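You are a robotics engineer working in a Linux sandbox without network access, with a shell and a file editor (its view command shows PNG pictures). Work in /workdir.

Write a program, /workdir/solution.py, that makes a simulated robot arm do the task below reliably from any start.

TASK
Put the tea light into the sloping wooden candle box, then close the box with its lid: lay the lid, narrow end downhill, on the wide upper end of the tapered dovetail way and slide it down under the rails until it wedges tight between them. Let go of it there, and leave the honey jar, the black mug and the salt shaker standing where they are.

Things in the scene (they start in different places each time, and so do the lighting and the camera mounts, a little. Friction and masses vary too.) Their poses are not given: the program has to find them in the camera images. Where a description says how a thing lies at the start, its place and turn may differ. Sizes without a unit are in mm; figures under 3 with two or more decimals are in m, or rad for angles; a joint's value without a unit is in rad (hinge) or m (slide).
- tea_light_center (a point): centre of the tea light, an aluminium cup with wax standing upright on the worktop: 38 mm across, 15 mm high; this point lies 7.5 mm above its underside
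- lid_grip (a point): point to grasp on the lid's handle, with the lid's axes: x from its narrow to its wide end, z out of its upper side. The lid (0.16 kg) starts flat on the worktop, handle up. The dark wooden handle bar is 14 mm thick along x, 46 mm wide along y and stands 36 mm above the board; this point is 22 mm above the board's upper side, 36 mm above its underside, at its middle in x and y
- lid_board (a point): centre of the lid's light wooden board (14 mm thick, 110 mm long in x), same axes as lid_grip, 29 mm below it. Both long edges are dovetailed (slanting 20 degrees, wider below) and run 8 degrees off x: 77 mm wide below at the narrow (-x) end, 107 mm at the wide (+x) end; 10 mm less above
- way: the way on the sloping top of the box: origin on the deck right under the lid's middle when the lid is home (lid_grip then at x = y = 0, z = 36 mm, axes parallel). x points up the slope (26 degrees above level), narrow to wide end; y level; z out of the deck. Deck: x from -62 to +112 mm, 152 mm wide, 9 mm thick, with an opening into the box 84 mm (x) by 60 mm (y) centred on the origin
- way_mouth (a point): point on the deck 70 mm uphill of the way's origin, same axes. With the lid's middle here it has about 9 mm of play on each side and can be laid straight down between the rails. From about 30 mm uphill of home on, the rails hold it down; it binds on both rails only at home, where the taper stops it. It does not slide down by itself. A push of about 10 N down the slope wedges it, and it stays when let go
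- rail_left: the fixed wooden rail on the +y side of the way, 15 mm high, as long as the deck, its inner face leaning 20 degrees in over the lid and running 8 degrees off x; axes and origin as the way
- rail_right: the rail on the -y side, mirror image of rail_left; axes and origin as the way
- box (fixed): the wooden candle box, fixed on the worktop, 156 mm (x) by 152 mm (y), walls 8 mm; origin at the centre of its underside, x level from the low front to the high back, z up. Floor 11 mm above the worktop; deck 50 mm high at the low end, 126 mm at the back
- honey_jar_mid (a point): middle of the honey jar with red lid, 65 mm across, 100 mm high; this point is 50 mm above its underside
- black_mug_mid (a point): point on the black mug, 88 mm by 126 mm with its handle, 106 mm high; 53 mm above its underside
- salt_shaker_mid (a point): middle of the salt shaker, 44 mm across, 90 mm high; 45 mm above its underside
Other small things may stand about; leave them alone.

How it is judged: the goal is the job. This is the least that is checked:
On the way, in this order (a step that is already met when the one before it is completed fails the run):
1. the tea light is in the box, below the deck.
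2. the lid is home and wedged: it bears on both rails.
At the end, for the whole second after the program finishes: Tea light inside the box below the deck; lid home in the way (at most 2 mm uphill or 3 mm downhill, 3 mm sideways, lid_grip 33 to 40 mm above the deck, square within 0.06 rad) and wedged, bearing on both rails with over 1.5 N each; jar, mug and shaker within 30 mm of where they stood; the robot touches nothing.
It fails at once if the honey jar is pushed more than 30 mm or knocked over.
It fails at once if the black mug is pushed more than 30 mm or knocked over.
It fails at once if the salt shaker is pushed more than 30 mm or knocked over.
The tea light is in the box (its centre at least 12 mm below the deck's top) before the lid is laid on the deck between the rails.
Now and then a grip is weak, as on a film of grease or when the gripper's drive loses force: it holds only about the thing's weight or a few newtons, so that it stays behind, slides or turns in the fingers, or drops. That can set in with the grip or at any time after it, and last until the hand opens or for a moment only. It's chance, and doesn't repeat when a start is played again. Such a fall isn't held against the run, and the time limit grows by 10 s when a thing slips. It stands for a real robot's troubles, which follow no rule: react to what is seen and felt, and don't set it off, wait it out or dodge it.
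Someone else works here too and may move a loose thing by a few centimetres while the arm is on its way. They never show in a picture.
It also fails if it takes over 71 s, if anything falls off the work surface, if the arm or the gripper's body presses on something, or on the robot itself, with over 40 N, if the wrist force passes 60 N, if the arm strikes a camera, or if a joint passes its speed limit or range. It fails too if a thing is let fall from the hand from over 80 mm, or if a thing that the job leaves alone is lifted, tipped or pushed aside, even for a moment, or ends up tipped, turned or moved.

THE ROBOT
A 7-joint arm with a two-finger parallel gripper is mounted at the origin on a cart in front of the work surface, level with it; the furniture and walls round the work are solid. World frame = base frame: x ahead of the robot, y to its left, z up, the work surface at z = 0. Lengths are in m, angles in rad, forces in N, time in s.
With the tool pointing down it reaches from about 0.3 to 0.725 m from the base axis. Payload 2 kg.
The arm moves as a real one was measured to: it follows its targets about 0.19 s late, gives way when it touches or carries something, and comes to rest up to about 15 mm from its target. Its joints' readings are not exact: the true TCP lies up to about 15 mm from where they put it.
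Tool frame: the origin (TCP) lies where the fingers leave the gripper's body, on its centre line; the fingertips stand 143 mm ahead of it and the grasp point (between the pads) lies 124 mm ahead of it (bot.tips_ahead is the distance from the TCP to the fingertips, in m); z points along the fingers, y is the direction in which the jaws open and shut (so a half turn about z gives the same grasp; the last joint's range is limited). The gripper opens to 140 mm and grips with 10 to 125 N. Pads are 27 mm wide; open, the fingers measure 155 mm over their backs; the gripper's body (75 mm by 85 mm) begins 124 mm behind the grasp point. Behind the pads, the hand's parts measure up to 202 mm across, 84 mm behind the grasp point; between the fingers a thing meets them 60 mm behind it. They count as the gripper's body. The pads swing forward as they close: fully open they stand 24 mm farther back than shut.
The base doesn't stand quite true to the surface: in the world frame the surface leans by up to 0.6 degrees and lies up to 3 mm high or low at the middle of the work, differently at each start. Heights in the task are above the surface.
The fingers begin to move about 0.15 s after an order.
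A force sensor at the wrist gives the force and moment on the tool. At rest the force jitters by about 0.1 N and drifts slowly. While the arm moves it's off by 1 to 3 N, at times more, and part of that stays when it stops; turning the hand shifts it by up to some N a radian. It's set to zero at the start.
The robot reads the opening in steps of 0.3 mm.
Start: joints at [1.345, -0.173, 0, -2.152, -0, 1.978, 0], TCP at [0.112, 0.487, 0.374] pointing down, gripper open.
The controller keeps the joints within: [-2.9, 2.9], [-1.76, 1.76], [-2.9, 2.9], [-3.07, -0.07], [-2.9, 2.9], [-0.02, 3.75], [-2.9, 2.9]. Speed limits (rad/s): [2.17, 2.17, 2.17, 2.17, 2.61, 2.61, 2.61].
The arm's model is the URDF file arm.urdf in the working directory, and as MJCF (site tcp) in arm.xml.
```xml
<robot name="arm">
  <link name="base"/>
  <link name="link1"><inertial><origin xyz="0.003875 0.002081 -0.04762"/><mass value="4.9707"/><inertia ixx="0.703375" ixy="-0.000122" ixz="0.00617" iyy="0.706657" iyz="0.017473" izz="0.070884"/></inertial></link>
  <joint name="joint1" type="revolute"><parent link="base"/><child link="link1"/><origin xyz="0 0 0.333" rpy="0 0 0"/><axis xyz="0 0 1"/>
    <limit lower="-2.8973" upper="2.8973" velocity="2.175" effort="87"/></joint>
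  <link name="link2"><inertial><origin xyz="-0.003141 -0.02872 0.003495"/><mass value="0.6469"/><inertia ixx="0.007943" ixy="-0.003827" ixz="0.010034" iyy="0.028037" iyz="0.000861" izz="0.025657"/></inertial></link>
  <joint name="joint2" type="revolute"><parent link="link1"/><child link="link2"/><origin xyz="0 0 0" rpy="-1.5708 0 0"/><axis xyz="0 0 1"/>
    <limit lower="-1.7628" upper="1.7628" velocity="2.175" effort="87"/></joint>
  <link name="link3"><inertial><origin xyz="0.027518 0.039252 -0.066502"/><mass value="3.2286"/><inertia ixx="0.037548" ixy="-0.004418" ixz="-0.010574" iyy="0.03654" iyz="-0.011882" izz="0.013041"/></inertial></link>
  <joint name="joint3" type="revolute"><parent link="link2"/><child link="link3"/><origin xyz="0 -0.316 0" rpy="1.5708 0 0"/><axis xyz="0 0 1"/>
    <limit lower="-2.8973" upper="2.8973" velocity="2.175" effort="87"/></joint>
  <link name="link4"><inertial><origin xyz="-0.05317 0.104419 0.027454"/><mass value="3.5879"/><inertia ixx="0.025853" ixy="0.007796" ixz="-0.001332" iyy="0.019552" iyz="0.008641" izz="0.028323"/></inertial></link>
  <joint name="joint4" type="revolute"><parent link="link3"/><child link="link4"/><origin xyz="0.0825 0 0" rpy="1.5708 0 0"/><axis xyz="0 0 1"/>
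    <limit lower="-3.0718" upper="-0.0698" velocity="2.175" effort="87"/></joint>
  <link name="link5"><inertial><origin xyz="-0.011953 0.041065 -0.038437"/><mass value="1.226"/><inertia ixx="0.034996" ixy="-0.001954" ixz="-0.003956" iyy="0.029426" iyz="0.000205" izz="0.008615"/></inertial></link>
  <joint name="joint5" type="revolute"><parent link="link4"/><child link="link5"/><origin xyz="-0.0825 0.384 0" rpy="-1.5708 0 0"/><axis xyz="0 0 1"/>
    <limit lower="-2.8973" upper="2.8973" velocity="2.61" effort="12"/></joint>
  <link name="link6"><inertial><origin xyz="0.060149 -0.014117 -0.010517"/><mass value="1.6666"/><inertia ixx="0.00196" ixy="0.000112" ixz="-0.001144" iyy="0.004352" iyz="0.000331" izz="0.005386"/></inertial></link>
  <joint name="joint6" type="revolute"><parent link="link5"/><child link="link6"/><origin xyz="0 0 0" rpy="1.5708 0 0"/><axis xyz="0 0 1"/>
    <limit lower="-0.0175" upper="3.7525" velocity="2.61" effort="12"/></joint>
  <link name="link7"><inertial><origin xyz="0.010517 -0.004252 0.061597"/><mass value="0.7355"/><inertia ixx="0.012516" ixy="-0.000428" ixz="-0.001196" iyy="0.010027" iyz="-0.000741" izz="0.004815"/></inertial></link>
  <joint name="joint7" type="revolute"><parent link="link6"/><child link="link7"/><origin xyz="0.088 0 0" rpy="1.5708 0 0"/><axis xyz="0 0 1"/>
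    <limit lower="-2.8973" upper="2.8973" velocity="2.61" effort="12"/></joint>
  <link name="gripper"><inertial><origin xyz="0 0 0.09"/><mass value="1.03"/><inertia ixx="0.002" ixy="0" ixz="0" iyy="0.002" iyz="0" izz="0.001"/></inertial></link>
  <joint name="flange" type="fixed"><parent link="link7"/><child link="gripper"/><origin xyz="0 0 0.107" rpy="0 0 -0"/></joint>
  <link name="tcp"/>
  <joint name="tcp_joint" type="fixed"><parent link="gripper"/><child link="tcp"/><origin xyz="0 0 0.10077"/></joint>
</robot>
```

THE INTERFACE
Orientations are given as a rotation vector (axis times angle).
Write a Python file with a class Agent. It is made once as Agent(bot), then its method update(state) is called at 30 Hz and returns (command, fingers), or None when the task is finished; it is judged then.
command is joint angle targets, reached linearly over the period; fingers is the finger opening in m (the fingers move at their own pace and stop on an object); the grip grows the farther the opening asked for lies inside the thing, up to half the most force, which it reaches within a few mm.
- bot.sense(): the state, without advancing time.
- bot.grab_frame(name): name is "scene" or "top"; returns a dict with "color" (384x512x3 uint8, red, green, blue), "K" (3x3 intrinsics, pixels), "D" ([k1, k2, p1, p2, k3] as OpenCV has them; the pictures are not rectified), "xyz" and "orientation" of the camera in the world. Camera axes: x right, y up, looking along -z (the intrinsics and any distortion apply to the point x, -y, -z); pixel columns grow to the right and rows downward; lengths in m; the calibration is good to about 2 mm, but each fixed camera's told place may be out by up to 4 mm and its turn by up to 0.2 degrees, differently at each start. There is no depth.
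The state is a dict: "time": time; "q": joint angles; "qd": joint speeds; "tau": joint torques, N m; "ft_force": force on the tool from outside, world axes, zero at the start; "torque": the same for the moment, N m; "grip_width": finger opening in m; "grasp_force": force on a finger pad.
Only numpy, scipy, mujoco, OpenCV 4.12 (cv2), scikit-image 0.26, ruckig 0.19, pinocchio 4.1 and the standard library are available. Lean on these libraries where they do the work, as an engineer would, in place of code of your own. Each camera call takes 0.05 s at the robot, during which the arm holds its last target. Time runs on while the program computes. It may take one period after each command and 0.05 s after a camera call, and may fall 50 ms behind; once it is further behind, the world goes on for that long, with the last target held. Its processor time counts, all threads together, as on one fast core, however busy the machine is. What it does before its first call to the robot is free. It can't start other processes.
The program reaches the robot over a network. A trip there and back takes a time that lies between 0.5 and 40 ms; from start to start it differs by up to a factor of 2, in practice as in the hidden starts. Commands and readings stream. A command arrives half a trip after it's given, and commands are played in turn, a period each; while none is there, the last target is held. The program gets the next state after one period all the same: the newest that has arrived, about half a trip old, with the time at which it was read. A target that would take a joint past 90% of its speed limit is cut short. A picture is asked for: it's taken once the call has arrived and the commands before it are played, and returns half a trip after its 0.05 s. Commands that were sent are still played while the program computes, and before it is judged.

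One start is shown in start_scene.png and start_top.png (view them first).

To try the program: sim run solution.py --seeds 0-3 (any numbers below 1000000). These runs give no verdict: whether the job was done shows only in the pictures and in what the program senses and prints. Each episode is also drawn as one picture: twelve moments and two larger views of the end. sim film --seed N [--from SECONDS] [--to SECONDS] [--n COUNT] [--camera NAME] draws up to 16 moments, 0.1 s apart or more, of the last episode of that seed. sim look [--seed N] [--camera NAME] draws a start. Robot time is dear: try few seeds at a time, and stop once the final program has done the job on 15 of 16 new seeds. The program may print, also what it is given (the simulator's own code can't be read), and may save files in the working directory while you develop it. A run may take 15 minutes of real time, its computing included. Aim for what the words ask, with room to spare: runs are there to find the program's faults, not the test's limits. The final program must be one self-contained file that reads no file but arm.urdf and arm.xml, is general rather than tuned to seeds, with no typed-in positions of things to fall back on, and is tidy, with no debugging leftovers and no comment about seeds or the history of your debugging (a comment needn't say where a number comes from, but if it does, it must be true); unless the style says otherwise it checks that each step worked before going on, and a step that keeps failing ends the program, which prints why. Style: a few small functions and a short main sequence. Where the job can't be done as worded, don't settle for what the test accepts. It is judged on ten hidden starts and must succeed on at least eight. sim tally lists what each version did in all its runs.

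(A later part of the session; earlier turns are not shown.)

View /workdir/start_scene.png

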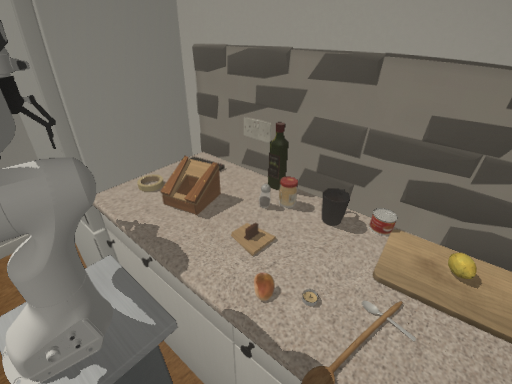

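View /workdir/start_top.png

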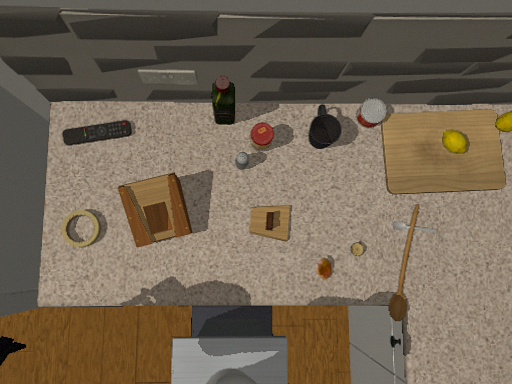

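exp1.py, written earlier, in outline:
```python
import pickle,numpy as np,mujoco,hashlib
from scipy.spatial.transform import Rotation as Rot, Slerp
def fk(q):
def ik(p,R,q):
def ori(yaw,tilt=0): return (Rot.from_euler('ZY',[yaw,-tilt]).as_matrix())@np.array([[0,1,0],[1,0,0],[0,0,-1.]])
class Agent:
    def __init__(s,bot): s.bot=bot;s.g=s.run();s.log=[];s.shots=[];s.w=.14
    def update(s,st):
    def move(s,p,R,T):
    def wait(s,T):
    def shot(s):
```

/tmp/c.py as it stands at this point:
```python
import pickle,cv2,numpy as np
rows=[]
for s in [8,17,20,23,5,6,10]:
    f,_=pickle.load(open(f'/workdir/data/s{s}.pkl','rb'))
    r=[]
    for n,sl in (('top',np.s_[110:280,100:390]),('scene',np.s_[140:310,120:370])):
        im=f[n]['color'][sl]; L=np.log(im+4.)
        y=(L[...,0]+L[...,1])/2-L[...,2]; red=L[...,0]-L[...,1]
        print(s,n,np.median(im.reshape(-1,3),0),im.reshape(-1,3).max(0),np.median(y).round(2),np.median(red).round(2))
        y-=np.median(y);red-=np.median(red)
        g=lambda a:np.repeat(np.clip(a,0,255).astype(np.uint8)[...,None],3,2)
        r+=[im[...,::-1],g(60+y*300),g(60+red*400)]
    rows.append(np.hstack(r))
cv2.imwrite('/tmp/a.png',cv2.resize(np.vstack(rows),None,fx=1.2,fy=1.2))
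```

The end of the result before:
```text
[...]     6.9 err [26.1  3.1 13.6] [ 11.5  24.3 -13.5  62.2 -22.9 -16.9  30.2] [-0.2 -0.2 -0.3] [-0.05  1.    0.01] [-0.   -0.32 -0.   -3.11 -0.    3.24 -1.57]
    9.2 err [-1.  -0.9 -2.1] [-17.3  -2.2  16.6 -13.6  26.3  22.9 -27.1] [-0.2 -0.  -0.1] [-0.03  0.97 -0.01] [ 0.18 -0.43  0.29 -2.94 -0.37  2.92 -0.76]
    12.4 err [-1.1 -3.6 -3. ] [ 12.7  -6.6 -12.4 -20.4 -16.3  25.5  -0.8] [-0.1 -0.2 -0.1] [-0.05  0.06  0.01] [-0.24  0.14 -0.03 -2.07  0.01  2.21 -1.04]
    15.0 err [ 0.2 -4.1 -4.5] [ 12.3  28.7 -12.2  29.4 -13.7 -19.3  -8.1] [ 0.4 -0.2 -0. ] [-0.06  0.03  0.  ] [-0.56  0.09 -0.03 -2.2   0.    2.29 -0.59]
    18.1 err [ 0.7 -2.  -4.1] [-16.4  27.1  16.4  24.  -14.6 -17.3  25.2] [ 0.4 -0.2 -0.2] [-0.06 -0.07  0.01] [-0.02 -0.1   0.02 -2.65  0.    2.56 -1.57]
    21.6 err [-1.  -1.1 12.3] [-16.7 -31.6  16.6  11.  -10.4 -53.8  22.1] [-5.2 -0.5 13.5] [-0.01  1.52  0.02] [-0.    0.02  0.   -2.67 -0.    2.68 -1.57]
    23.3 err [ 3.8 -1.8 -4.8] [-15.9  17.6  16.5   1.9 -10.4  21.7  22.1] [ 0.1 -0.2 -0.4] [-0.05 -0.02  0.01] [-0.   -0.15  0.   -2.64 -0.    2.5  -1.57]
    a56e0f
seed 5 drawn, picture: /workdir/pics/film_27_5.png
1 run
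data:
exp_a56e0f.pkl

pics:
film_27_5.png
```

```bash
cd /workdir; cat > /tmp/c.py <<'E'
import pickle,cv2,numpy as np,sys
sys.path.insert(0,'/workdir')
from exp1 import *
def proj(f,P):
    c=(P-f['xyz'])@Rot.from_rotvec(f['orientation']).as_matrix()*[1,-1,-1]
    u=c[...,:2]/c[...,2:]; u=u*(1+f['D'][0]*(u**2).sum(-1,keepdims=True))
    return u*f['K'][0,0]+f['K'][:2,2]
log,shots=pickle.load(open('data/exp_a56e0f.pkl','rb'))
rows=[]
for n in('scene','top'):
  r=[]
  for f,st in shots[1:7]:
    p,R=fk(st['q']);u=proj(f[n],p-R[:,2]*.05).round().astype(int)
    im=cv2.resize(cv2.getRectSubPix(f[n]['color'],(101,101),tuple(u.astype(float))),None,fx=6,fy=6,interpolation=cv2.INTER_CUBIC)[...,::-1].copy()
    for sx in(-1,1):
      for sy in(-1,1):
        v=(proj(f[n],p+R@[sx*.0135,sy*(st['grip_width']/2+.0075),0])-u+50.5)*6
        cv2.circle(im,tuple(v.astype(int)),2,(0,255,0),-1)
    r.append(im)
  rows+=[np.hstack(r[:3]),np.hstack(r[3:])]
cv2.imwrite('/tmp/a.png',np.vstack(rows[:2]));cv2.imwrite('/tmp/b.png',np.vstack(rows[2:]))
np.set_printoptions(suppress=True,linewidth=200)
for st,q,w in log[::4]:
    if st['time']>15: print(round(st['time'],2),(fk(q)[0]*1e3).round(1),(fk(st['q'])[0]*1e3).round(1),st['ft_force'].round(1),((st['q']-q)*1e3).round(0),st['tau'].round(1))
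print([(round(st['time'],2),round(st['grip_width'],4)) for st,q,w in log[:40:2]])
E
python3 /tmp/c.py
```

View /tmp/a.png

View /tmp/b.png

View /workdir/pics/film_27_5.png

```text
15.24 [ 449.8 -298.5   99.6] [ 450.2 -304.2   95.5] [ 0.3 -0.2  0.1] [ 21.  31. -24.  33. -12. -21.  -3.] [ -1.  -35.3   0.3  21.4   1.3   3.1   0.4]
15.38 [ 449.2 -292.    98.1] [ 450.3 -303.6   95.3] [ 0.5 -0.6 -0.2] [ 17.  39. -28.  49. -11. -28.  20.] [ -0.6 -35.3   0.6  21.2   1.2   3.1   0.2]
15.51 [ 447.9 -278.5   95. ] [ 450.8 -300.5   94.5] [ 0.4 -1.  -0.5] [  4.  55. -31.  76. -10. -39.  70.] [  0.1 -35.2   1.2  20.9   0.9   3.   -0.5]
15.64 [ 445.7 -257.5   90.1] [ 451.4 -291.8   92.2] [ 0.5 -1.4  0.1] [-16.  74. -30. 107. -10. -53. 127.] [  0.9 -34.9   1.2  20.6   0.8   3.   -0.5]
15.78 [ 442.9 -229.4   83.5] [ 450.9 -277.    88. ] [ 1.1 -1.4 -0.4] [-46.  91. -23. 136. -11. -66. 174.] [  2.  -34.2   1.6  20.4   0.8   2.9  -0.5]
15.91 [ 439.6 -196.    75.7] [ 449.7 -254.6   82.1] [-0.2 -1.5  0. ] [-73. 102. -19. 155. -13. -75. 211.] [  2.2 -33.2   1.8  20.2   0.8   2.9  -0.5]
16.04 [ 435.9 -159.4   67.2] [ 448.2 -224.2   74.9] [ 0.3 -0.5  0. ] [-96. 104. -14. 160. -16. -80. 235.] [  1.8 -31.8   1.3  19.9   0.9   2.9  -0.5]
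16.18 [ 432.2 -122.1   58.5] [ 445.7 -188.1   66.8] [-0.  -0.8 -0.1] [-113.   96.   -8.  151.  -19.  -81.  245.] [  1.3 -30.2   0.8  19.7   1.1   3.   -0.5]
16.31 [428.7 -86.7  50.2] [ 441.9 -149.6   58.3] [ 0.8 -0.6 -0. ] [-122.   81.   -1.  132.  -22.  -77.  238.] [  0.8 -28.6   0.3  19.5   1.2   3.   -0.5]
16.44 [425.6 -55.7  43. ] [ 437.1 -111.9   50. ] [ 0.6  0.1 -0.6] [-122.   63.    6.  106.  -23.  -69.  218.] [  0.4 -27.3  -0.1  19.3   1.3   3.   -0.4]
16.57 [423.1 -31.1  37.2] [432.1 -77.3  42.4] [ 0.8  0.8 -2.3] [-112.   46.   14.   80.  -22.  -59.  187.] [  0.  -26.4  -0.4  19.1   1.3   3.   -0.4]
16.71 [421.4 -13.8  33.2] [427.6 -48.1  36. ] [0.5 0.8 0.1] [-95.  34.  22.  58. -20. -48. 149.] [ -0.3 -25.8  -1.   18.8   1.3   3.   -0.4]
16.84 [420.4  -4.   30.9] [424.2 -25.1  31.1] [-0.2  0.6 -0.2] [-76.  29.  33.  42. -18. -36. 110.] [ -0.4 -25.6  -1.9  18.6   1.2   3.   -0.4]
16.98 [420.   -0.3  30.1] [421.9  -9.7  27.8] [0.5 0.5 0.6] [-57.  27.  41.  31. -16. -26.  75.] [ -0.5 -25.5  -2.1  18.4   1.1   3.   -0.4]
17.11 [420.  -0.  30.] [420.7  -2.2  26.3] [ 0.1  0.4 -0.1] [-38.  27.  38.  26. -15. -20.  48.] [ -0.3 -25.4  -1.8  18.2   1.    3.   -0.4]
17.24 [420.  -0.  30.] [420.5  -0.6  25.8] [ 0.2  0.1 -0.3] [-22.  27.  25.  24. -15. -18.  35.] [  0.2 -25.3  -1.2  18.    0.9   3.   -0.4]
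17.38 [420.  -0.  30.] [420.6  -1.4  25.9] [ 0.1 -0.2  0.1] [-17.  27.  19.  24. -15. -17.  29.] [  0.6 -25.3  -0.9  18.    0.8   3.   -0.4]
17.51 [420.  -0.  30.] [420.7  -2.1  25.9] [ 0.4 -0.4 -0.2] [-17.  27.  17.  24. -15. -17.  26.] [  0.7 -25.3  -0.9  18.    0.8   3.   -0.4]
17.64 [420.  -0.  30.] [420.7  -2.2  25.9] [-0.1 -0.1 -0. ] [-17.  27.  16.  24. -15. -17.  25.] [  0.7 -25.3  -1.   18.    0.8   3.   -0.4]
17.77 [420.  -0.  30.] [420.7  -2.1  25.9] [ 0.2 -0.1 -0.2] [-17.  27.  16.  24. -15. -17.  25.] [  0.6 -25.3  -1.   18.    0.8   3.   -0.4]
17.91 [420.  -0.  30.] [420.7  -2.   25.9] [ 0.  -0.3 -0.1] [-16.  27.  16.  24. -15. -17.  25.] [  0.6 -25.3  -1.   18.    0.8   3.   -0.4]
18.04 [420.  -0.  30.] [420.7  -2.   25.9] [ 0.3 -0.3 -0.2] [-17.  27.  16.  24. -15. -17.  25.] [  0.6 -25.3  -1.   18.    0.8   3.   -0.4]
18.29 [420.   -0.   28.5] [420.7  -2.   25.9] [-0.1 -0.1 -0. ] [-23.  23.  23.  25. -13. -22.  24.] [  0.6 -25.3  -1.   18.    0.8   3.   -0.4]
18.43 [420.   -0.   26.5] [420.8  -2.   25.8] [ 0.1 -0.3  0.1] [-27.  18.  27.  25. -12. -27.  23.] [  0.7 -24.9  -1.   17.8   0.8   3.   -0.4]
18.56 [420.   -0.   24.5] [420.6  -2.   25.3] [ 0.4 -0.2 -0.1] [-25.  12.  25.  23. -12. -29.  23.] [  0.6 -24.5  -1.   17.8   0.7   3.   -0.4]
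18.69 [420.   -0.   22.5] [420.1  -1.8  24.3] [ 0.1 -0.  -0.1] [-23.   7.  23.  21. -11. -31.  23.] [  0.6 -24.1  -1.   17.8   0.7   3.   -0.4]
18.82 [420.   -0.   20.5] [419.5  -1.7  23.5] [-0.1 -0.2  0. ] [-21.   2.  21.  18. -11. -32.  22.] [  0.6 -23.7  -1.   17.8   0.7   3.   -0.4]
18.96 [420.   -0.   18.5] [419.1  -1.7  22.6] [ 0.1  0.3 -0. ] [-19.  -4.  19.  15. -11. -33.  22.] [  0.6 -23.4  -1.   17.7   0.7   3.   -0.4]
19.09 [420.   -0.   16.5] [418.8  -1.6  21.4] [ 0.  -0.1 -0.1] [-18.  -7.  18.  13. -11. -33.  22.] [  0.6 -23.3  -1.   17.7   0.7   3.   -0.4]
19.23 [420.   -0.   14.5] [418.7  -1.5  19.6] [-0.1 -0.1  0. ] [-18.  -9.  18.  12. -11. -34.  22.] [  0.6 -23.4  -0.9  17.6   0.7   3.   -0.4]
19.36 [420.   -0.   12.5] [418.6  -1.5  17.6] [0.1 0.1 0.1] [-17.  -9.  17.  12. -10. -33.  22.] [  0.6 -23.6  -1.   17.5   0.7   3.   -0.4]
19.49 [420.   -0.   10.5] [418.6  -1.4  15.5] [-0.  -0.1 -0.1] [-17.  -9.  17.  12. -10. -33.  22.] [  0.6 -23.7  -1.   17.4   0.6   3.   -0.4]
19.62 [420.   -0.    8.5] [418.6  -1.4  13.5] [ 0.1  0.2 -0.2] [-17.  -9.  17.  12. -10. -33.  22.] [  0.6 -23.8  -0.9  17.3   0.6   3.   -0.4]
19.76 [420.   -0.    6.5] [418.6  -1.4  11.4] [ 0.1  0.  -0. ] [-17.  -9.  17.  12. -10. -33.  22.] [  0.6 -23.9  -0.9  17.2   0.6   3.   -0.4]
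19.89 [420.   -0.    4.5] [418.7  -1.3   9.5] [ 0.  -0.1 -0.1] [-17.  -9.  17.  12. -10. -33.  22.] [  0.6 -24.   -0.9  17.1   0.6   3.   -0.4]
20.02 [420.   -0.    2.5] [418.7  -1.3   7.5] [ 0.2 -0.2  0.5] [-17.  -9.  17.  11. -10. -33.  22.] [  0.6 -24.1  -0.9  17.    0.6   3.   -0.4]
20.16 [420.   -0.    0.5] [418.7  -1.2   5.5] [-0.1 -0.4  0.1] [-17.  -9.  17.  11. -10. -33.  22.] [  0.6 -24.2  -0.9  16.9   0.6   3.   -0.4]
20.29 [420.   -0.   -1.5] [418.8  -1.2   3.5] [-0.2 -0.1 -0.2] [-17.  -9.  17.  11. -10. -33.  22.] [  0.6 -24.3  -0.9  16.8   0.6   3.   -0.4]
20.43 [420.   -0.   -3.5] [418.8  -1.1   1.5] [-0.1 -0.3  0.2] [-17. -10.  17.  11. -10. -33.  22.] [  0.6 -24.4  -0.9  16.7   0.6   3.   -0.4]
20.56 [420.   -0.   -5.5] [419.   -1.1   1. ] [-3.1 -0.4  7.9] [-17. -14.  17.  11. -10. -37.  22.] [  0.6 -23.5  -0.9  16.3   0.6   3.1  -0.4]
20.69 [420.   -0.   -7.5] [418.9  -1.1   1. ] [-2.9 -0.6  7.3] [-17. -20.  17.  12. -10. -43.  22.] [  0.6 -23.   -0.9  16.    0.6   3.2  -0.4]
20.82 [420.   -0.   -9.5] [418.9  -1.1   0.9] [-3.4 -0.1  8.7] [-17. -26.  17.  12. -10. -49.  22.] [  0.6 -22.5  -0.9  15.8   0.6   3.3  -0.4]
20.96 [420.   -0.  -11.5] [418.9  -1.1   0.9] [-4.4 -0.4 11.4] [-17. -32.  17.  11. -10. -55.  22.] [  0.6 -21.9  -0.9  15.5   0.6   3.4  -0.4]
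21.09 [420.   -0.  -11.5] [419.   -1.1   0.8] [-5.2 -0.4 13.5] [-17. -32.  17.  11. -10. -54.  22.] [  0.6 -21.5  -0.9  15.3   0.6   3.4  -0.4]
21.23 [420.   -0.  -11.5] [419.   -1.1   0.8] [-5.1 -0.4 13.7] [-17. -32.  17.  11. -10. -54.  22.] [  0.6 -21.6  -0.9  15.3   0.6   3.4  -0.4]
21.36 [420.   -0.  -11.5] [419.   -1.1   0.8] [-5.2 -0.2 13.7] [-17. -32.  17.  11. -10. -54.  22.] [  0.6 -21.5  -0.9  15.3   0.6   3.4  -0.4]
21.49 [420.   -0.  -11.5] [419.   -1.1   0.8] [-5.5 -0.4 13.7] [-17. -32.  17.  11. -10. -54.  22.] [  0.6 -21.5  -0.9  15.3   0.6   3.4  -0.4]
21.74 [420.   -0.  -11.3] [419.   -1.1   0.8] [-5.3 -0.3 13.4] [-17. -31.  17.  11. -10. -53.  22.] [  0.6 -21.6  -0.9  15.3   0.6   3.4  -0.4]
21.88 [420.   -0.   -7.9] [419.   -1.1   0.8] [-5.3 -0.2 13.5] [-17. -21.  17.  11. -10. -43.  22.] [  0.6 -21.7  -0.9  15.4   0.6   3.4  -0.4]
22.01 [420.   -0.    1.4] [419.   -1.1   0.9] [-5.  -0.3 11.8] [-17.   6.  17.   9. -10. -15.  22.] [  0.6 -22.8  -0.9  15.9   0.6   3.2  -0.4]
22.14 [420.   -0.   15.4] [419.1  -1.1   1. ] [-3.8 -0.2  5.2] [-17.  45.  17.   6. -10.  28.  22.] [  0.6 -25.3  -0.9  17.4   0.6   2.8  -0.4]
22.27 [420.   -0.   30.5] [420.   -1.2   2.2] [-0.1  0.1 -0.3] [-17.  83.  17.  -0. -10.  75.  22.] [  0.6 -27.7  -0.9  18.9   0.6   1.9  -0.3]
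22.41 [420.   -0.   42.5] [421.5  -1.3   9.4] [ 0.3 -0.1 -0.3] [-17.  95.  16.  -4. -10.  94.  22.] [  0.6 -27.4  -0.9  19.5   0.6   1.9  -0.4]
22.54 [420.   -0.   48.8] [423.1  -1.6  22.7] [ 0.4 -0.8 -0.1] [-17.  76.  16.  -2. -10.  76.  22.] [  0.6 -25.3  -0.9  19.2   0.6   1.8  -0.4]
22.68 [420.  -0.  50.] [424.3  -1.8  35.8] [0.2 0.1 0.6] [-16.  45.  16.   2. -10.  46.  22.] [  0.6 -23.5  -1.   19.2   0.7   1.8  -0.4]
22.81 [420.  -0.  50.] [424.3  -1.9  43.4] [0.2 0.  0.5] [-16.  23.  16.   2. -10.  28.  22.] [  0.6 -22.9  -1.1  19.2   0.7   1.8  -0.4]
22.94 [420.  -0.  50.] [424.2  -1.8  45.4] [-0.1 -0.3 -0.4] [-16.  18.  16.   2. -10.  23.  22.] [  0.6 -23.5  -1.1  19.5   0.7   1.9  -0.4]
23.07 [420.  -0.  50.] [423.8  -1.9  45.2] [-0.1 -0.4 -0.4] [-16.  18.  16.   2. -10.  22.  22.] [  0.6 -23.6  -1.1  19.5   0.7   1.9  -0.4]
23.21 [420.  -0.  50.] [423.8  -1.8  45.3] [ 0.1 -0.1 -0.4] [-16.  18.  16.   2. -10.  22.  22.] [  0.6 -23.6  -1.1  19.5   0.7   1.9  -0.4]
[(0.0, 0.1401), (0.18, 0.1401), (0.25, 0.1401), (0.32, 0.132), (0.38, 0.1157), (0.45, 0.0989), (0.52, 0.0823), (0.58, 0.0655), (0.65, 0.06), (0.72, 0.06), (0.78, 0.06), (0.85, 0.06), (0.92, 0.06), (0.98, 0.06), (1.05, 0.06), (1.12, 0.06), (1.18, 0.06), (1.25, 0.06), (1.32, 0.06), (1.38, 0.06)]
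```

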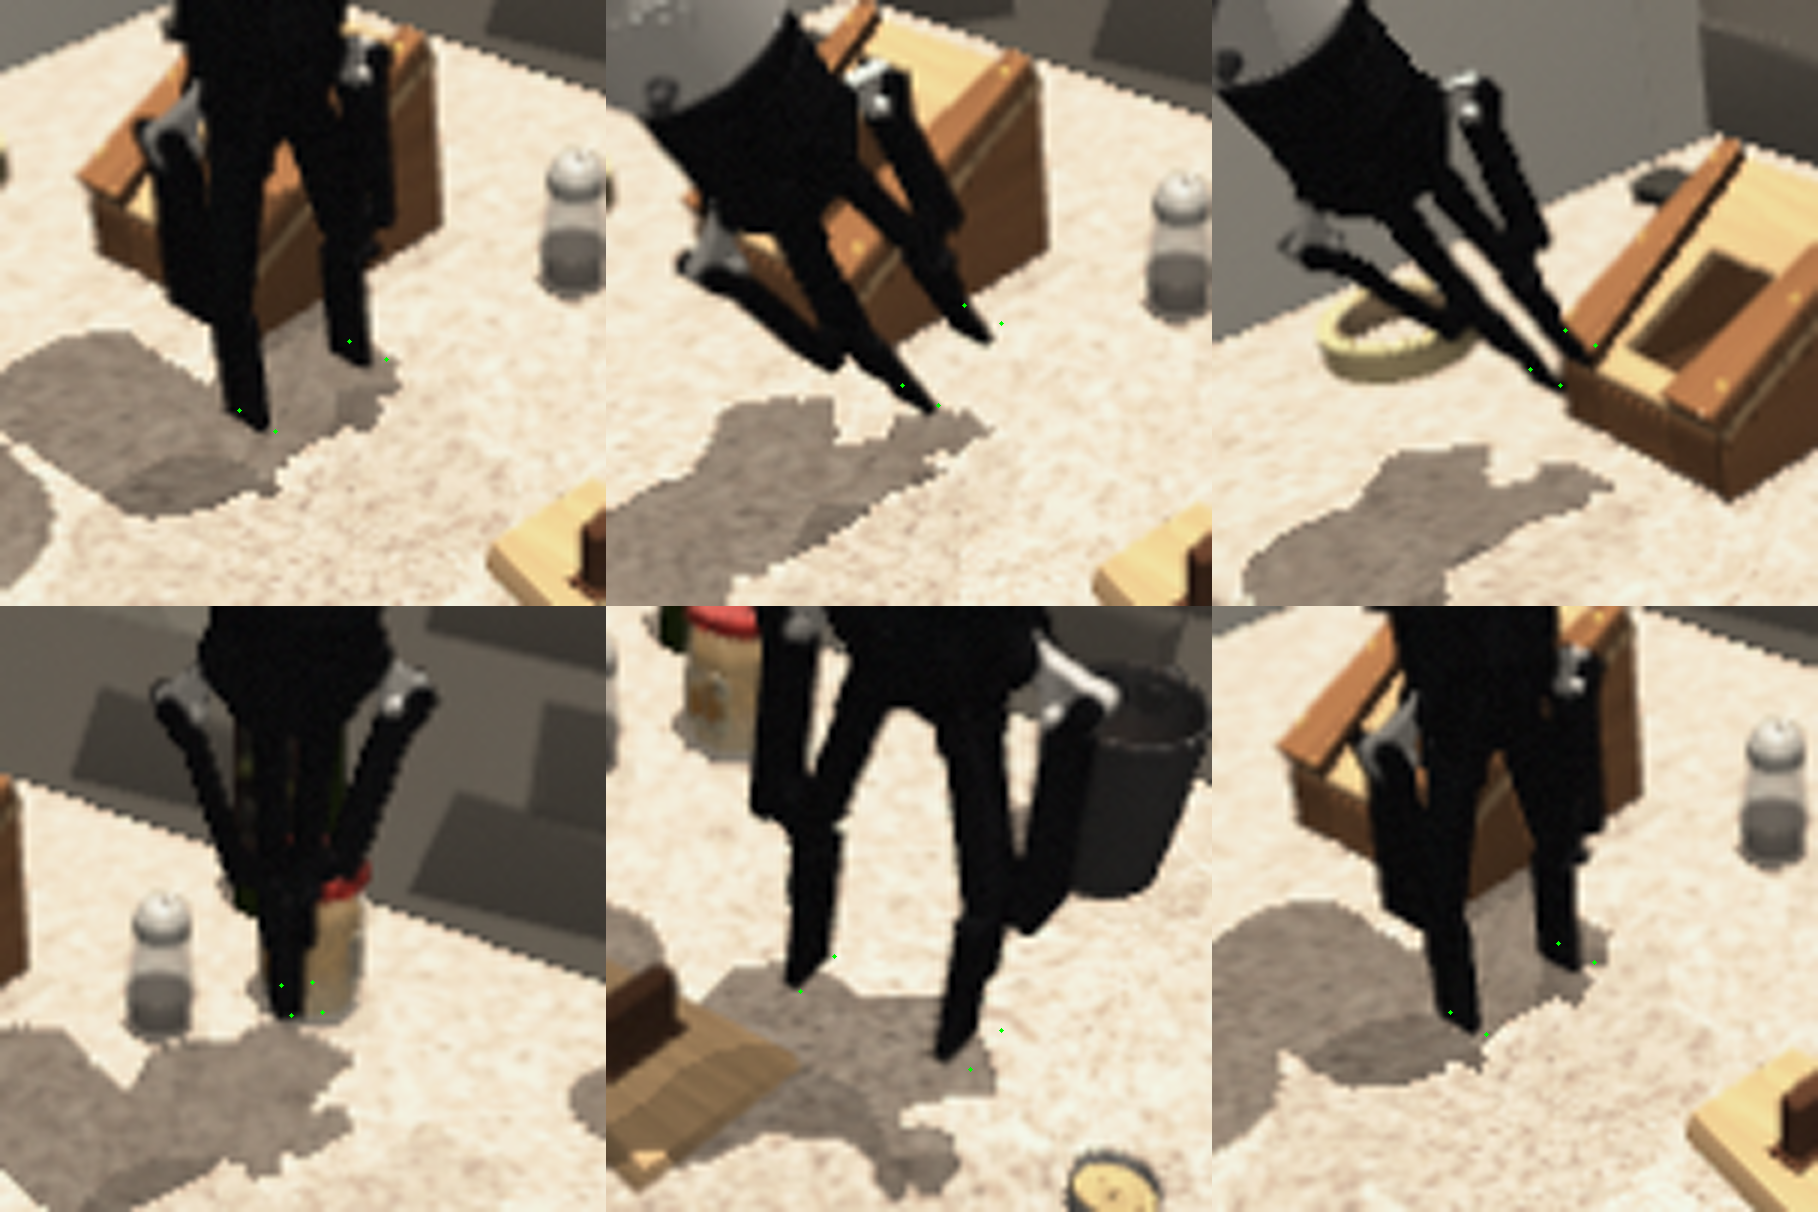

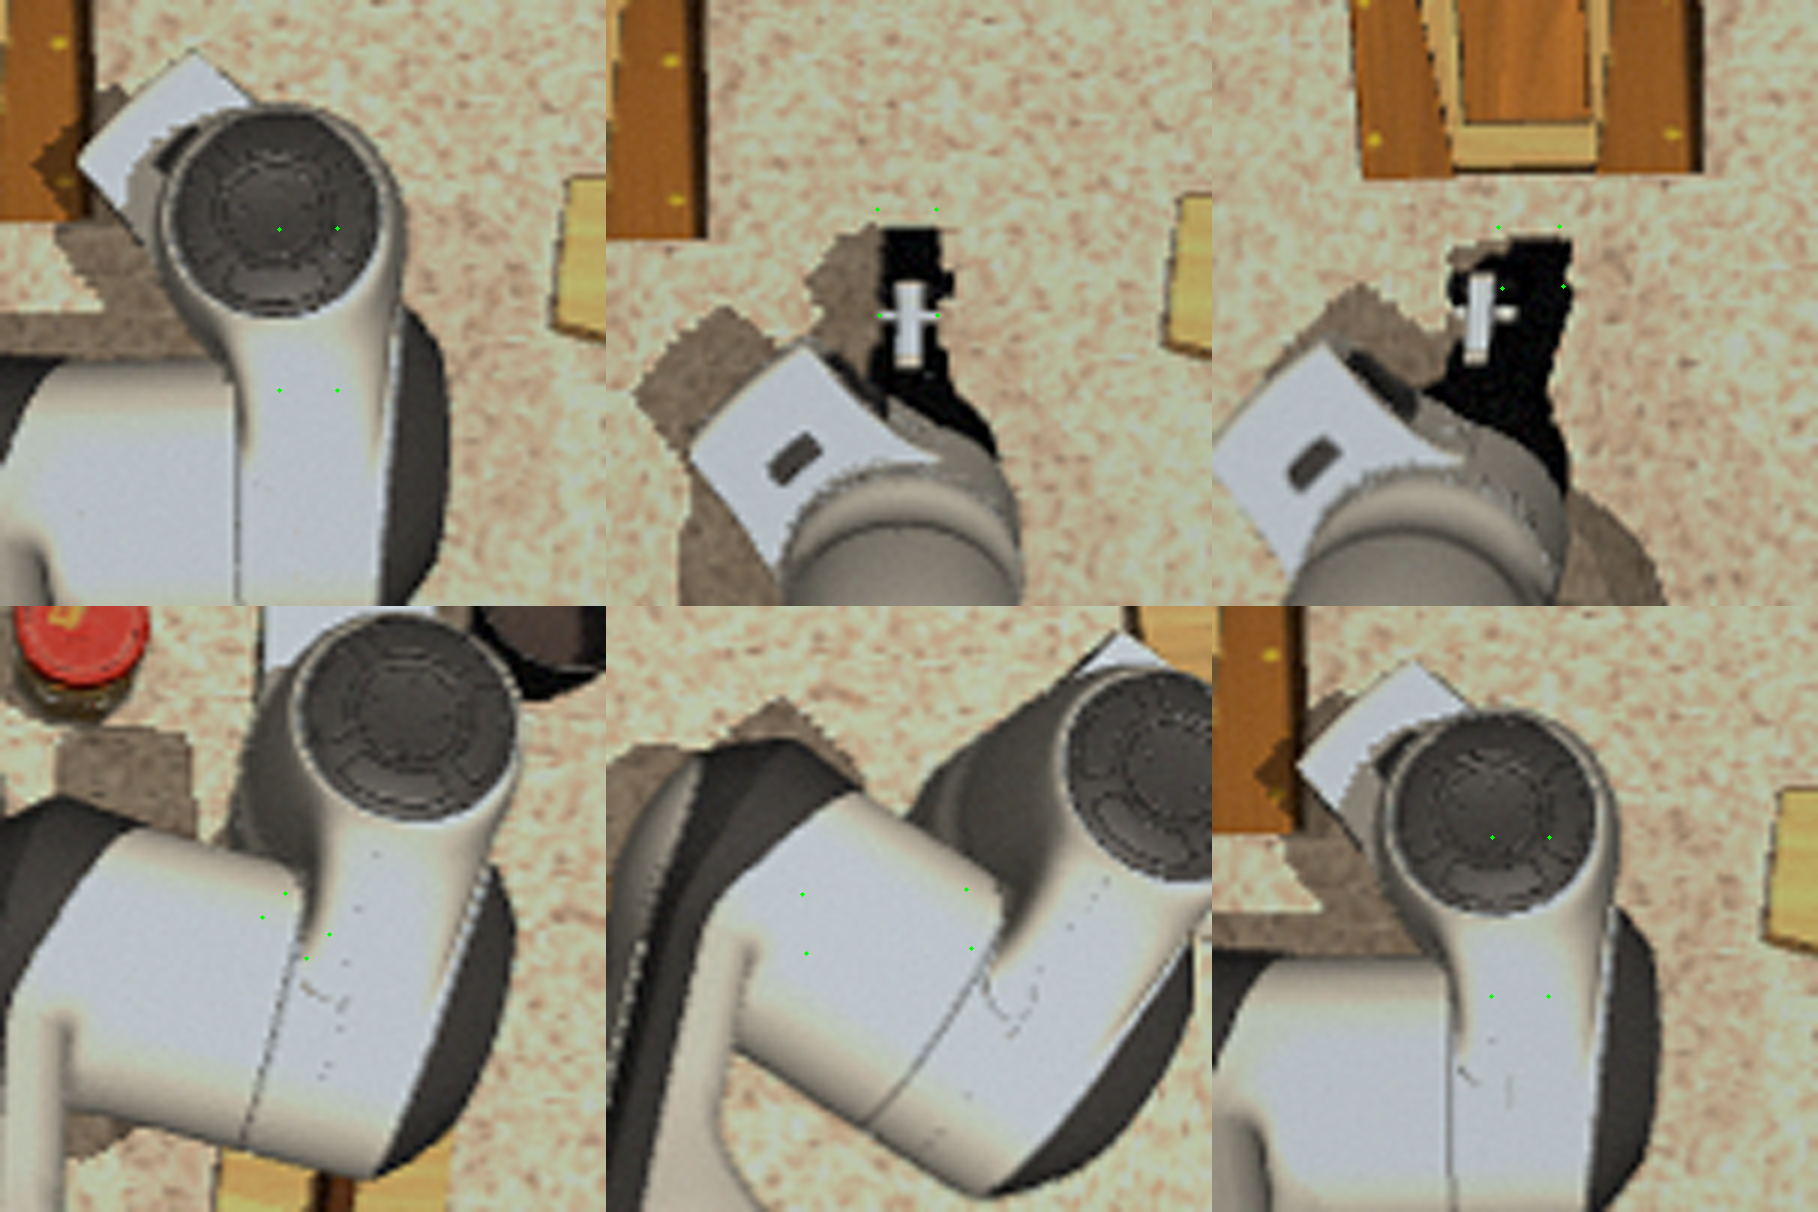

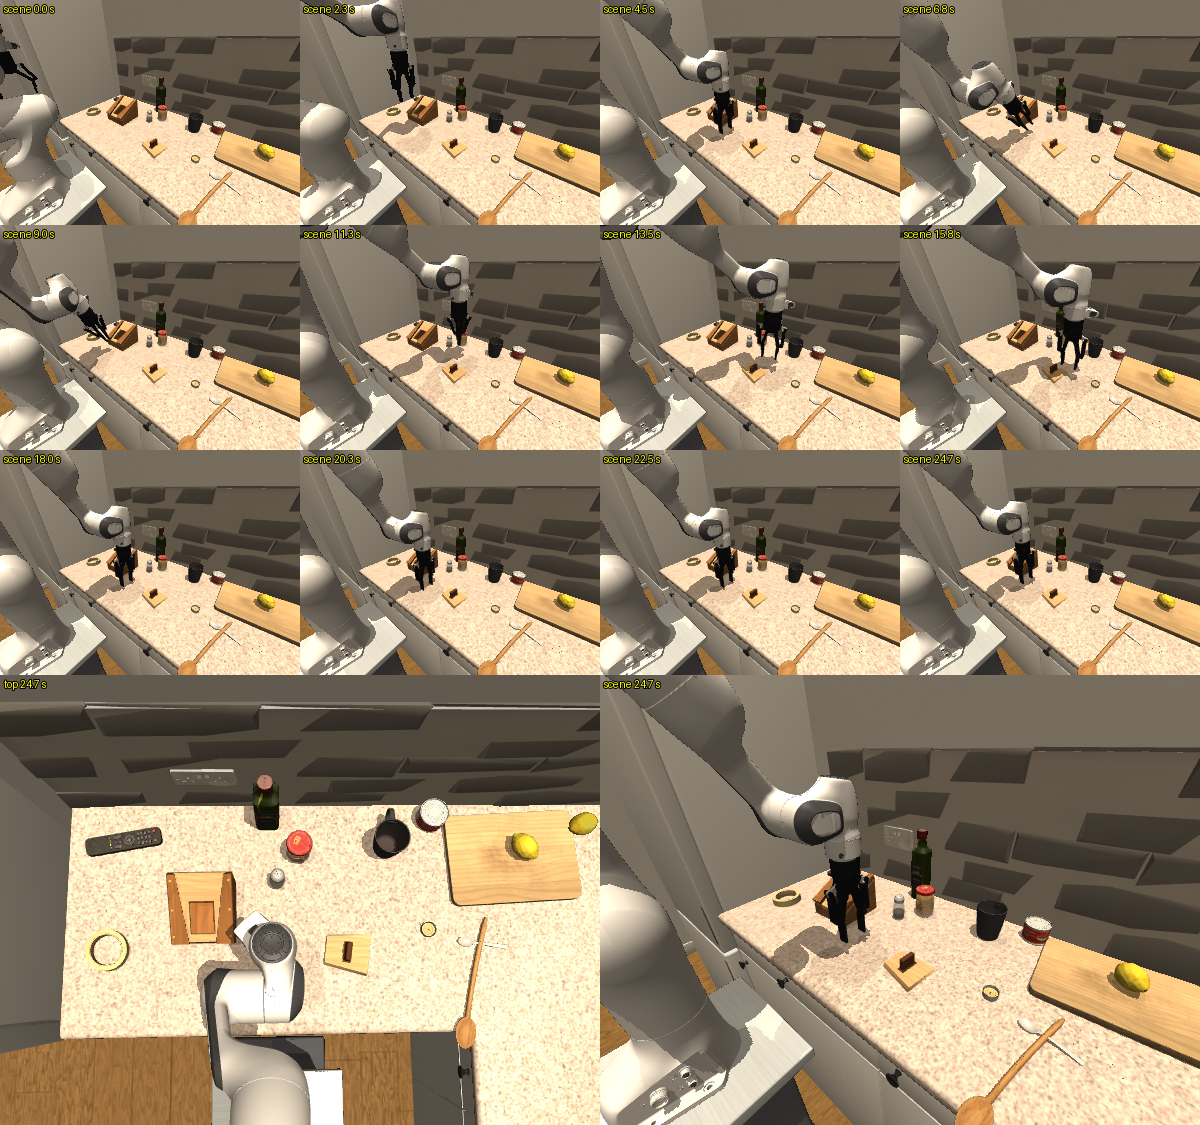

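```bash
cd /workdir; cat > vision.py <<'E'
from collections import deque, namedtuple
from itertools import product

import cv2
import mujoco
import numpy as np
from scipy.interpolate import BPoly
from scipy.optimize import minimize_scalar
from scipy.spatial.transform import Rotation, Slerp

cv2.setNumThreads(1)
X, Y, Z = np.eye(3)


# ---------------------------------------------------------------- geometry

class Pose(namedtuple("Pose", "p R")):
    def at(self, points):
        """World coordinates of points given in this frame."""
        return self.p + np.asarray(points) @ self.R.T

    def local(self, point):
        return (point - self.p) @ self.R

    def moved(self, offset, turn=np.eye(3)):
        return Pose(self.at(offset), self.R @ turn)

    @property
    def yaw(self):
        return np.arctan2(self.R[1, 0], self.R[0, 0])


def rot(axis, angle):
    return Rotation.from_rotvec(axis * angle).as_matrix()


def block(xs, ys, zs):
    return np.array(list(product(xs, ys, zs)), float)


def disc(radius, z):
    a = np.linspace(0, 2 * np.pi, 24, endpoint=False)
    return np.c_[radius * np.cos(a), radius * np.sin(a), np.full_like(a, z)]


def dovetail(x, z):
    """Half width of the lid, and of the way, at x along it and z above the deck."""
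    return 0.046 + x * np.tan(np.radians(8)) - z * np.tan(np.radians(20))


def pads(opening):
    """The two finger pads, in the tool frame at the tips of the shut fingers."""
    back = 0.024 * (opening / 0.14) ** 2.4
    return [(block((-0.0135, 0.0135), (s * opening / 2, s * (opening / 2 + 0.0075)),
                   (-back - 0.065, -back)), 1.0) for s in (-1, 1)]


# A shape is a list of (corners of a convex part, its shade), painted in order.
WAY = Pose(np.array([-0.0223, 0, 0.0772]), rot(Y, -np.radians(26)))  # in the box's frame
DECK = WAY.at(block((-0.062, 0.112), (-0.076, 0.076), (0,)))
OPENING = WAY.at(block((-0.042, 0.042), (-0.030, 0.030), (0,)))
RAILS = [WAY.at([(x, s * y, z) for x in (-0.062, 0.112) for z in (0, 0.015)
                 for y in (dovetail(x, z), 0.076)]) for s in (-1, 1)]
BOX = [(np.r_[DECK, DECK * (1, 1, 0)], 1.0), (DECK, 0.6), (OPENING, 1.0),
       (RAILS[0], 1.0), (RAILS[1], 1.0)]
BOARD = np.array([(x, s * dovetail(x, z), z)
                  for x in (-0.055, 0.055) for z in (0, 0.014) for s in (-1, 1)])
HANDLE = block((-0.007, 0.007), (-0.023, 0.023), (0.014, 0.050))
LID = [(BOARD, 1.0), (HANDLE, 1.0)]
WAX = [(disc(0.017, 0.014), 1.0)]


# ------------------------------------------------------------------ vision

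class View:
    """One picture, with colour maps that are blind to shadows and to the light's tint."""

    def __init__(self, frame, shift=0.0):
        self.eye = frame["xyz"] + shift
        self.R = Rotation.from_rotvec(frame["orientation"]).as_matrix() * (1, -1, -1)
        self.K, self.D = frame["K"], frame["D"]
        self.rgb = frame["color"].astype(np.float32)
        r, g, b = cv2.split(np.log(self.rgb + 6))
        u, v = self.pixels(WORKTOP).round().astype(int).T
        self.yellow, self.red = (m - np.median(m[v, u]) for m in ((r + g) / 2 - b, r - g))

    def pixels(self, points):
        local = (np.atleast_2d(points) - self.eye) @ self.R
        return cv2.projectPoints(local, np.zeros(3), np.zeros(3), self.K, self.D)[0][:, 0]

    def point(self, pixel, near, normal):
        """Where a pixel's ray meets the plane through near."""
        ray = self.R @ np.r_[cv2.undistortPoints(np.reshape(pixel, (1, 1, 2)), self.K, self.D)[0, 0], 1]
        return self.eye + ray * ((near - self.eye) @ normal) / (ray @ normal)

    def across(self, point):
        """Projector onto the two directions in which this camera can place a point."""
        ray = point - self.eye
        return np.eye(3) - np.outer(ray, ray) / (ray @ ray)

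    def match(self, image, shape, pose, reach):
        """Slide the shape's rendering up to reach pixels over a map of this picture.
        Gives a score (1 is a perfect fit) and the best place in the pose's xy plane."""
        zoom, blur = (4, 1.5) if reach <= 15 else (1, 3.0)
        parts = [(self.pixels(pose.at(corners)), shade) for corners, shade in shape]
        outline = np.vstack([uv for uv, _ in parts])
        low = np.floor(outline.min(0) - 2 * blur)
        size = np.ceil(outline.max(0) + 2 * blur - low).astype(int) + 1
        model = np.zeros(size[::-1] * 8, np.float32)
        for uv, shade in parts:
            hull = cv2.convexHull(np.int32(((uv - low + 0.5) * 8 - 0.5) * 16))
            cv2.fillConvexPoly(model, hull, shade, shift=4)
        model = cv2.resize(model, size * zoom, interpolation=cv2.INTER_AREA)
        edges = model - cv2.GaussianBlur(model, None, blur * zoom)
        crop = cv2.getRectSubPix(image, size + 2 * reach, tuple(low + (size - 1) / 2))
        crop = cv2.resize(crop, None, fx=zoom, fy=zoom, interpolation=cv2.INTER_CUBIC)
        scores = cv2.matchTemplate(crop, edges / (edges * model).sum(), cv2.TM_CCORR)
        _, score, _, best = cv2.minMaxLoc(scores)
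        pixel = self.pixels(pose.p)[0] + np.array(best) / zoom - reach
        return score, self.point(pixel, pose.p, pose.R[:, 2])


WORKTOP = block(np.linspace(0.3, 0.7, 21), np.linspace(-0.35, 0.35, 36), (0,))


def ramp(image, full):
    return np.clip(image / full, 0, 1)


Thing = namedtuple("Thing", "name shape map turns")
THE_BOX = Thing("box", BOX, lambda v: ramp(v.yellow, 0.6), True)
THE_LID = Thing("lid", LID, lambda v: ramp(v.yellow, 0.3), True)
THE_LIGHT = Thing("tea light", WAX, lambda v: ramp(v.yellow, 0.3), False)


def search(view, thing, around, reach, span=np.pi):
    """The thing's best fit near a pose, in that pose's plane: (score, pose)."""
    image = thing.map(view)

    def fit(pose, angle, reach):
        R = pose.R @ rot(Z, angle)
        score, p = view.match(image, thing.shape, Pose(pose.p, R), reach)
        return score, Pose(p, R)

    angles = np.arange(-span, span + 0.01, 0.17) if thing.turns else [0.0]
    _, pose = max((fit(around, a, reach) for a in angles), key=lambda f: f[0])
    _, pose = fit(pose, 0.0, 5)
    angle = 0.0
    if thing.turns:
        angle = minimize_scalar(lambda a: -fit(pose, a, 2)[0], bounds=(-0.17, 0.17),
                                options={"xatol": 0.004}).x
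    return fit(pose, angle, 2)
E
cat > t1.py <<'E'
import pickle,time,sys
from vision import *
np.set_printoptions(suppress=True,linewidth=200,precision=1)
C=Pose(np.array([.52,0,0]),np.eye(3))
def tri(vs,ps):
    A=[v.across(p) for v,p in zip(vs,ps)]
    return np.linalg.solve(sum(A),sum(a@p for a,p in zip(A,ps)))
for s in range(24):
    f,_=pickle.load(open(f'data/s{s}.pkl','rb'));t=time.time()
    T,S=View(f['top']),View(f['scene']);o=f'{s:2d}'
    for th in(THE_BOX,THE_LID,THE_LIGHT):
        a,A=search(T,th,C,130);b,B=search(S,th,A,8,0)
        p=tri((T,S),(A.p,B.p));miss=S.across(p)@(p-B.p)*2
        o+=f' | {a:.2f} {b:.2f} {p*1e3} {np.degrees(A.yaw):6.1f} {np.degrees(B.yaw-A.yaw):4.1f} m{miss[0]*1e3:4.1f}'
    print(o,round(time.time()-t,2))
E
python3 t1.py
```

```text
 0 | 0.72 0.29 [615.5 124.2   5.5]   -8.3 -0.6 m 0.9 | 0.78 0.50 [ 485.2 -319.6   -1.6]    4.4 -0.1 m 0.9 | 0.79 0.46 [ 480.8 -162.4   -1.9]    0.0  0.0 m 0.2 0.28
 1 | 0.74 0.39 [578.  132.7   0.1]   21.1  0.0 m-5.2 | 0.81 0.59 [ 568.7 -316.8   -1.2]  -85.7  0.0 m-3.7 | 0.80 0.46 [576.1 -98.9  -3.2]    0.0  0.0 m-4.8 0.28
 2 | 0.68 0.44 [574.5 194.5   2.6]   -5.4 -2.1 m 5.4 | 0.83 0.65 [ 441.8 -202.1   -4. ]   23.7  0.1 m 3.9 | 0.83 0.48 [573.3 -49.7  -5.1]    0.0  0.0 m 3.6 0.26
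 3 | 0.72 0.37 [586.4 112.5   1.5]   10.0  0.1 m 1.4 | 0.81 0.57 [ 539.4 -235.8    0.1] -114.1 -0.4 m 2.3 | 0.79 0.52 [ 495.1 -136.4   -3.8]    0.0  0.0 m 2.4 0.27
 4 | 0.68 0.31 [606.7 122.5   5.2]   -6.1 -0.8 m-0.5 | 0.79 0.53 [ 610.8 -208.4    6.4]  -48.9 -0.0 m-1.4 | 0.76 0.46 [ 418.6 -101.1    2.7]    0.0  0.0 m-1.4 0.25
 5 | 0.65 0.44 [542.5 175.1   5.2]    0.0 -1.0 m 0.2 | 0.80 0.59 [ 438.2 -179.6   -0.4]  -98.8  0.7 m-1.4 | 0.35 0.00 [180.4 121.    1. ]    0.0  0.0 m-19.8 0.26
 6 | 0.58 0.39 [577.5 181.6   8.6]    3.5 -1.6 m 1.5 | 0.79 0.58 [471.    1.1   7.3]  -48.7 -0.3 m 1.2 | 0.78 0.51 [ 445.4 -350.6    4.6]    0.0  0.0 m 1.1 0.26
 7 | 0.68 0.29 [564.3 111.4   1.6]   -1.3 -1.1 m 1.3 | 0.81 0.58 [ 424.6 -353.    -5.4]  146.0 -0.3 m 1.9 | 0.77 0.53 [ 464.8 -136.5   -6.5]    0.0  0.0 m 1.7 0.25
 8 | 0.68 0.27 [482.7 207.4   3.4]   16.2 -0.5 m-1.9 | 0.78 0.49 [ 414.9 -139.5    4.6]  -28.6  0.5 m-1.5 | 0.35 0.00 [ 181.  -131.7   17.3]    0.0  0.0 m-20.4 0.28
 9 | 0.74 0.44 [549.6 142.5   1.2]   16.1  0.5 m 4.3 | 0.78 0.63 [ 578.2 -162.5   -1.5]  170.3  0.3 m 3.1 | 0.80 0.57 [ 414.4 -280.9   -6.6]    0.0  0.0 m 2.6 0.28
10 | 0.60 0.31 [558.5 132.7   8.7]   -4.0 -0.7 m-0.6 | 0.80 0.54 [ 546.3 -200.2    5. ]  -28.3 -0.6 m-0.8 | 0.83 0.45 [ 424.4 -204.5    1.7]    0.0  0.0 m-1.1 0.26
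11 | 0.70 0.38 [595.5 117.3  -1.3]   -7.5 -2.4 m 0.1 | 0.83 0.65 [ 551.7 -102.1   -1.2] -148.1  0.5 m-0.5 | 0.80 0.47 [ 491.9 -350.7   -5.5]    0.0  0.0 m-0.1 0.26
12 | 0.70 0.27 [550.  194.4  -0.2]   -3.0 -2.0 m-0.8 | 0.83 0.59 [ 567.2 -189.6   -0.3]   71.4  0.7 m-2.0 | 0.78 0.56 [507.2 -47.4  -4.8]    0.0  0.0 m-1.4 0.27
13 | 0.56 0.44 [569.4 123.3   2.9]   -0.2 -0.9 m 2.0 | 0.32 0.00 [197.9 156.2  15.7]  -96.0 -0.4 m-6.4 | 0.80 0.53 [458.6 -18.9  -1.6]    0.0  0.0 m 2.6 0.26
14 | 0.69 0.24 [528.  256.5   0.9]   19.0 -0.3 m-1.7 | 0.82 0.49 [547.6  11.8   2. ]  -32.0  0.3 m-1.5 | 0.82 0.38 [ 573.9 -235.2   -2.3]    0.0  0.0 m-1.6 0.28
15 | 0.50 0.43 [538.5 187.    0.8]   -7.4 -1.7 m-2.4 | 0.75 0.58 [ 453.3 -128.3   -5.6]  -40.4 -0.6 m-2.7 | 0.74 0.50 [ 414.7 -228.5  -10.5]    0.0  0.0 m-2.4 0.28
16 | 0.74 0.44 [617.7 148.4   8.1]    2.6 -0.9 m-0.7 | 0.83 0.64 [ 475.3 -314.2    9.4]  -45.4  0.3 m 1.4 | 0.80 0.53 [ 561.1 -215.2    5.4]    0.0  0.0 m 0.6 0.26
17 | 0.23 0.38 [520.1 267.5  -0.7]    3.7 -2.3 m-8.2 | 0.80 0.62 [451.6 -68.9   4.6]   26.2 -0.2 m-2.3 | 0.81 0.49 [ 452.  -220.     0.5]    0.0  0.0 m-2.0 0.26
18 | 0.68 0.32 [544.9 177.7  -0.8]   -6.0 -1.0 m-3.1 | 0.82 0.53 [493.5  -0.6  -3.3]  -46.8 -0.1 m-3.6 | 0.84 0.48 [ 487.8 -356.    -8.5]    0.0  0.0 m-3.3 0.26
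19 | 0.54 0.47 [593.9 239.7  -2.3]   -6.8 -1.9 m 2.7 | 0.79 0.60 [471.8 -37.6  -7.5]   -9.1 -0.2 m 1.3 | 0.80 0.57 [ 369.8 -353.2  -16.3]    0.0  0.0 m 0.0 0.28
20 | 0.75 0.45 [634.  104.4   5.3]    8.1 -0.5 m 0.2 | 0.83 0.62 [508.5 -80.9   4.4]  107.1  0.5 m 0.7 | 0.69 0.48 [ 401.  -340.7    1.8]    0.0  0.0 m 1.3 0.25
21 | 0.54 0.47 [643.1 151.1   7.1]   -5.6 -0.4 m 0.3 | 0.76 0.71 [ 476.7 -147.7    5.2] -149.8 -0.0 m-0.3 | 0.77 0.61 [ 564.5 -289.8    1. ]    0.0  0.0 m-1.3 0.3
22 | 0.69 0.24 [482.6 209.   -3.6]   11.9 -2.0 m 1.0 | 0.80 0.40 [530.5 -75.8  -2.9] -130.7  0.0 m 2.5 | 0.75 0.41 [ 457.1 -280.1   -5.4]    0.0  0.0 m 1.1 0.27
23 | 0.71 0.32 [558.9 178.8   4.5]   -5.0 -0.7 m 2.8 | 0.83 0.60 [ 453.7 -249.1    4. ] -132.5  0.0 m 2.1 | 0.82 0.32 [555.2   2.7   0.4]    0.0  0.0 m 2.0 0.29
```

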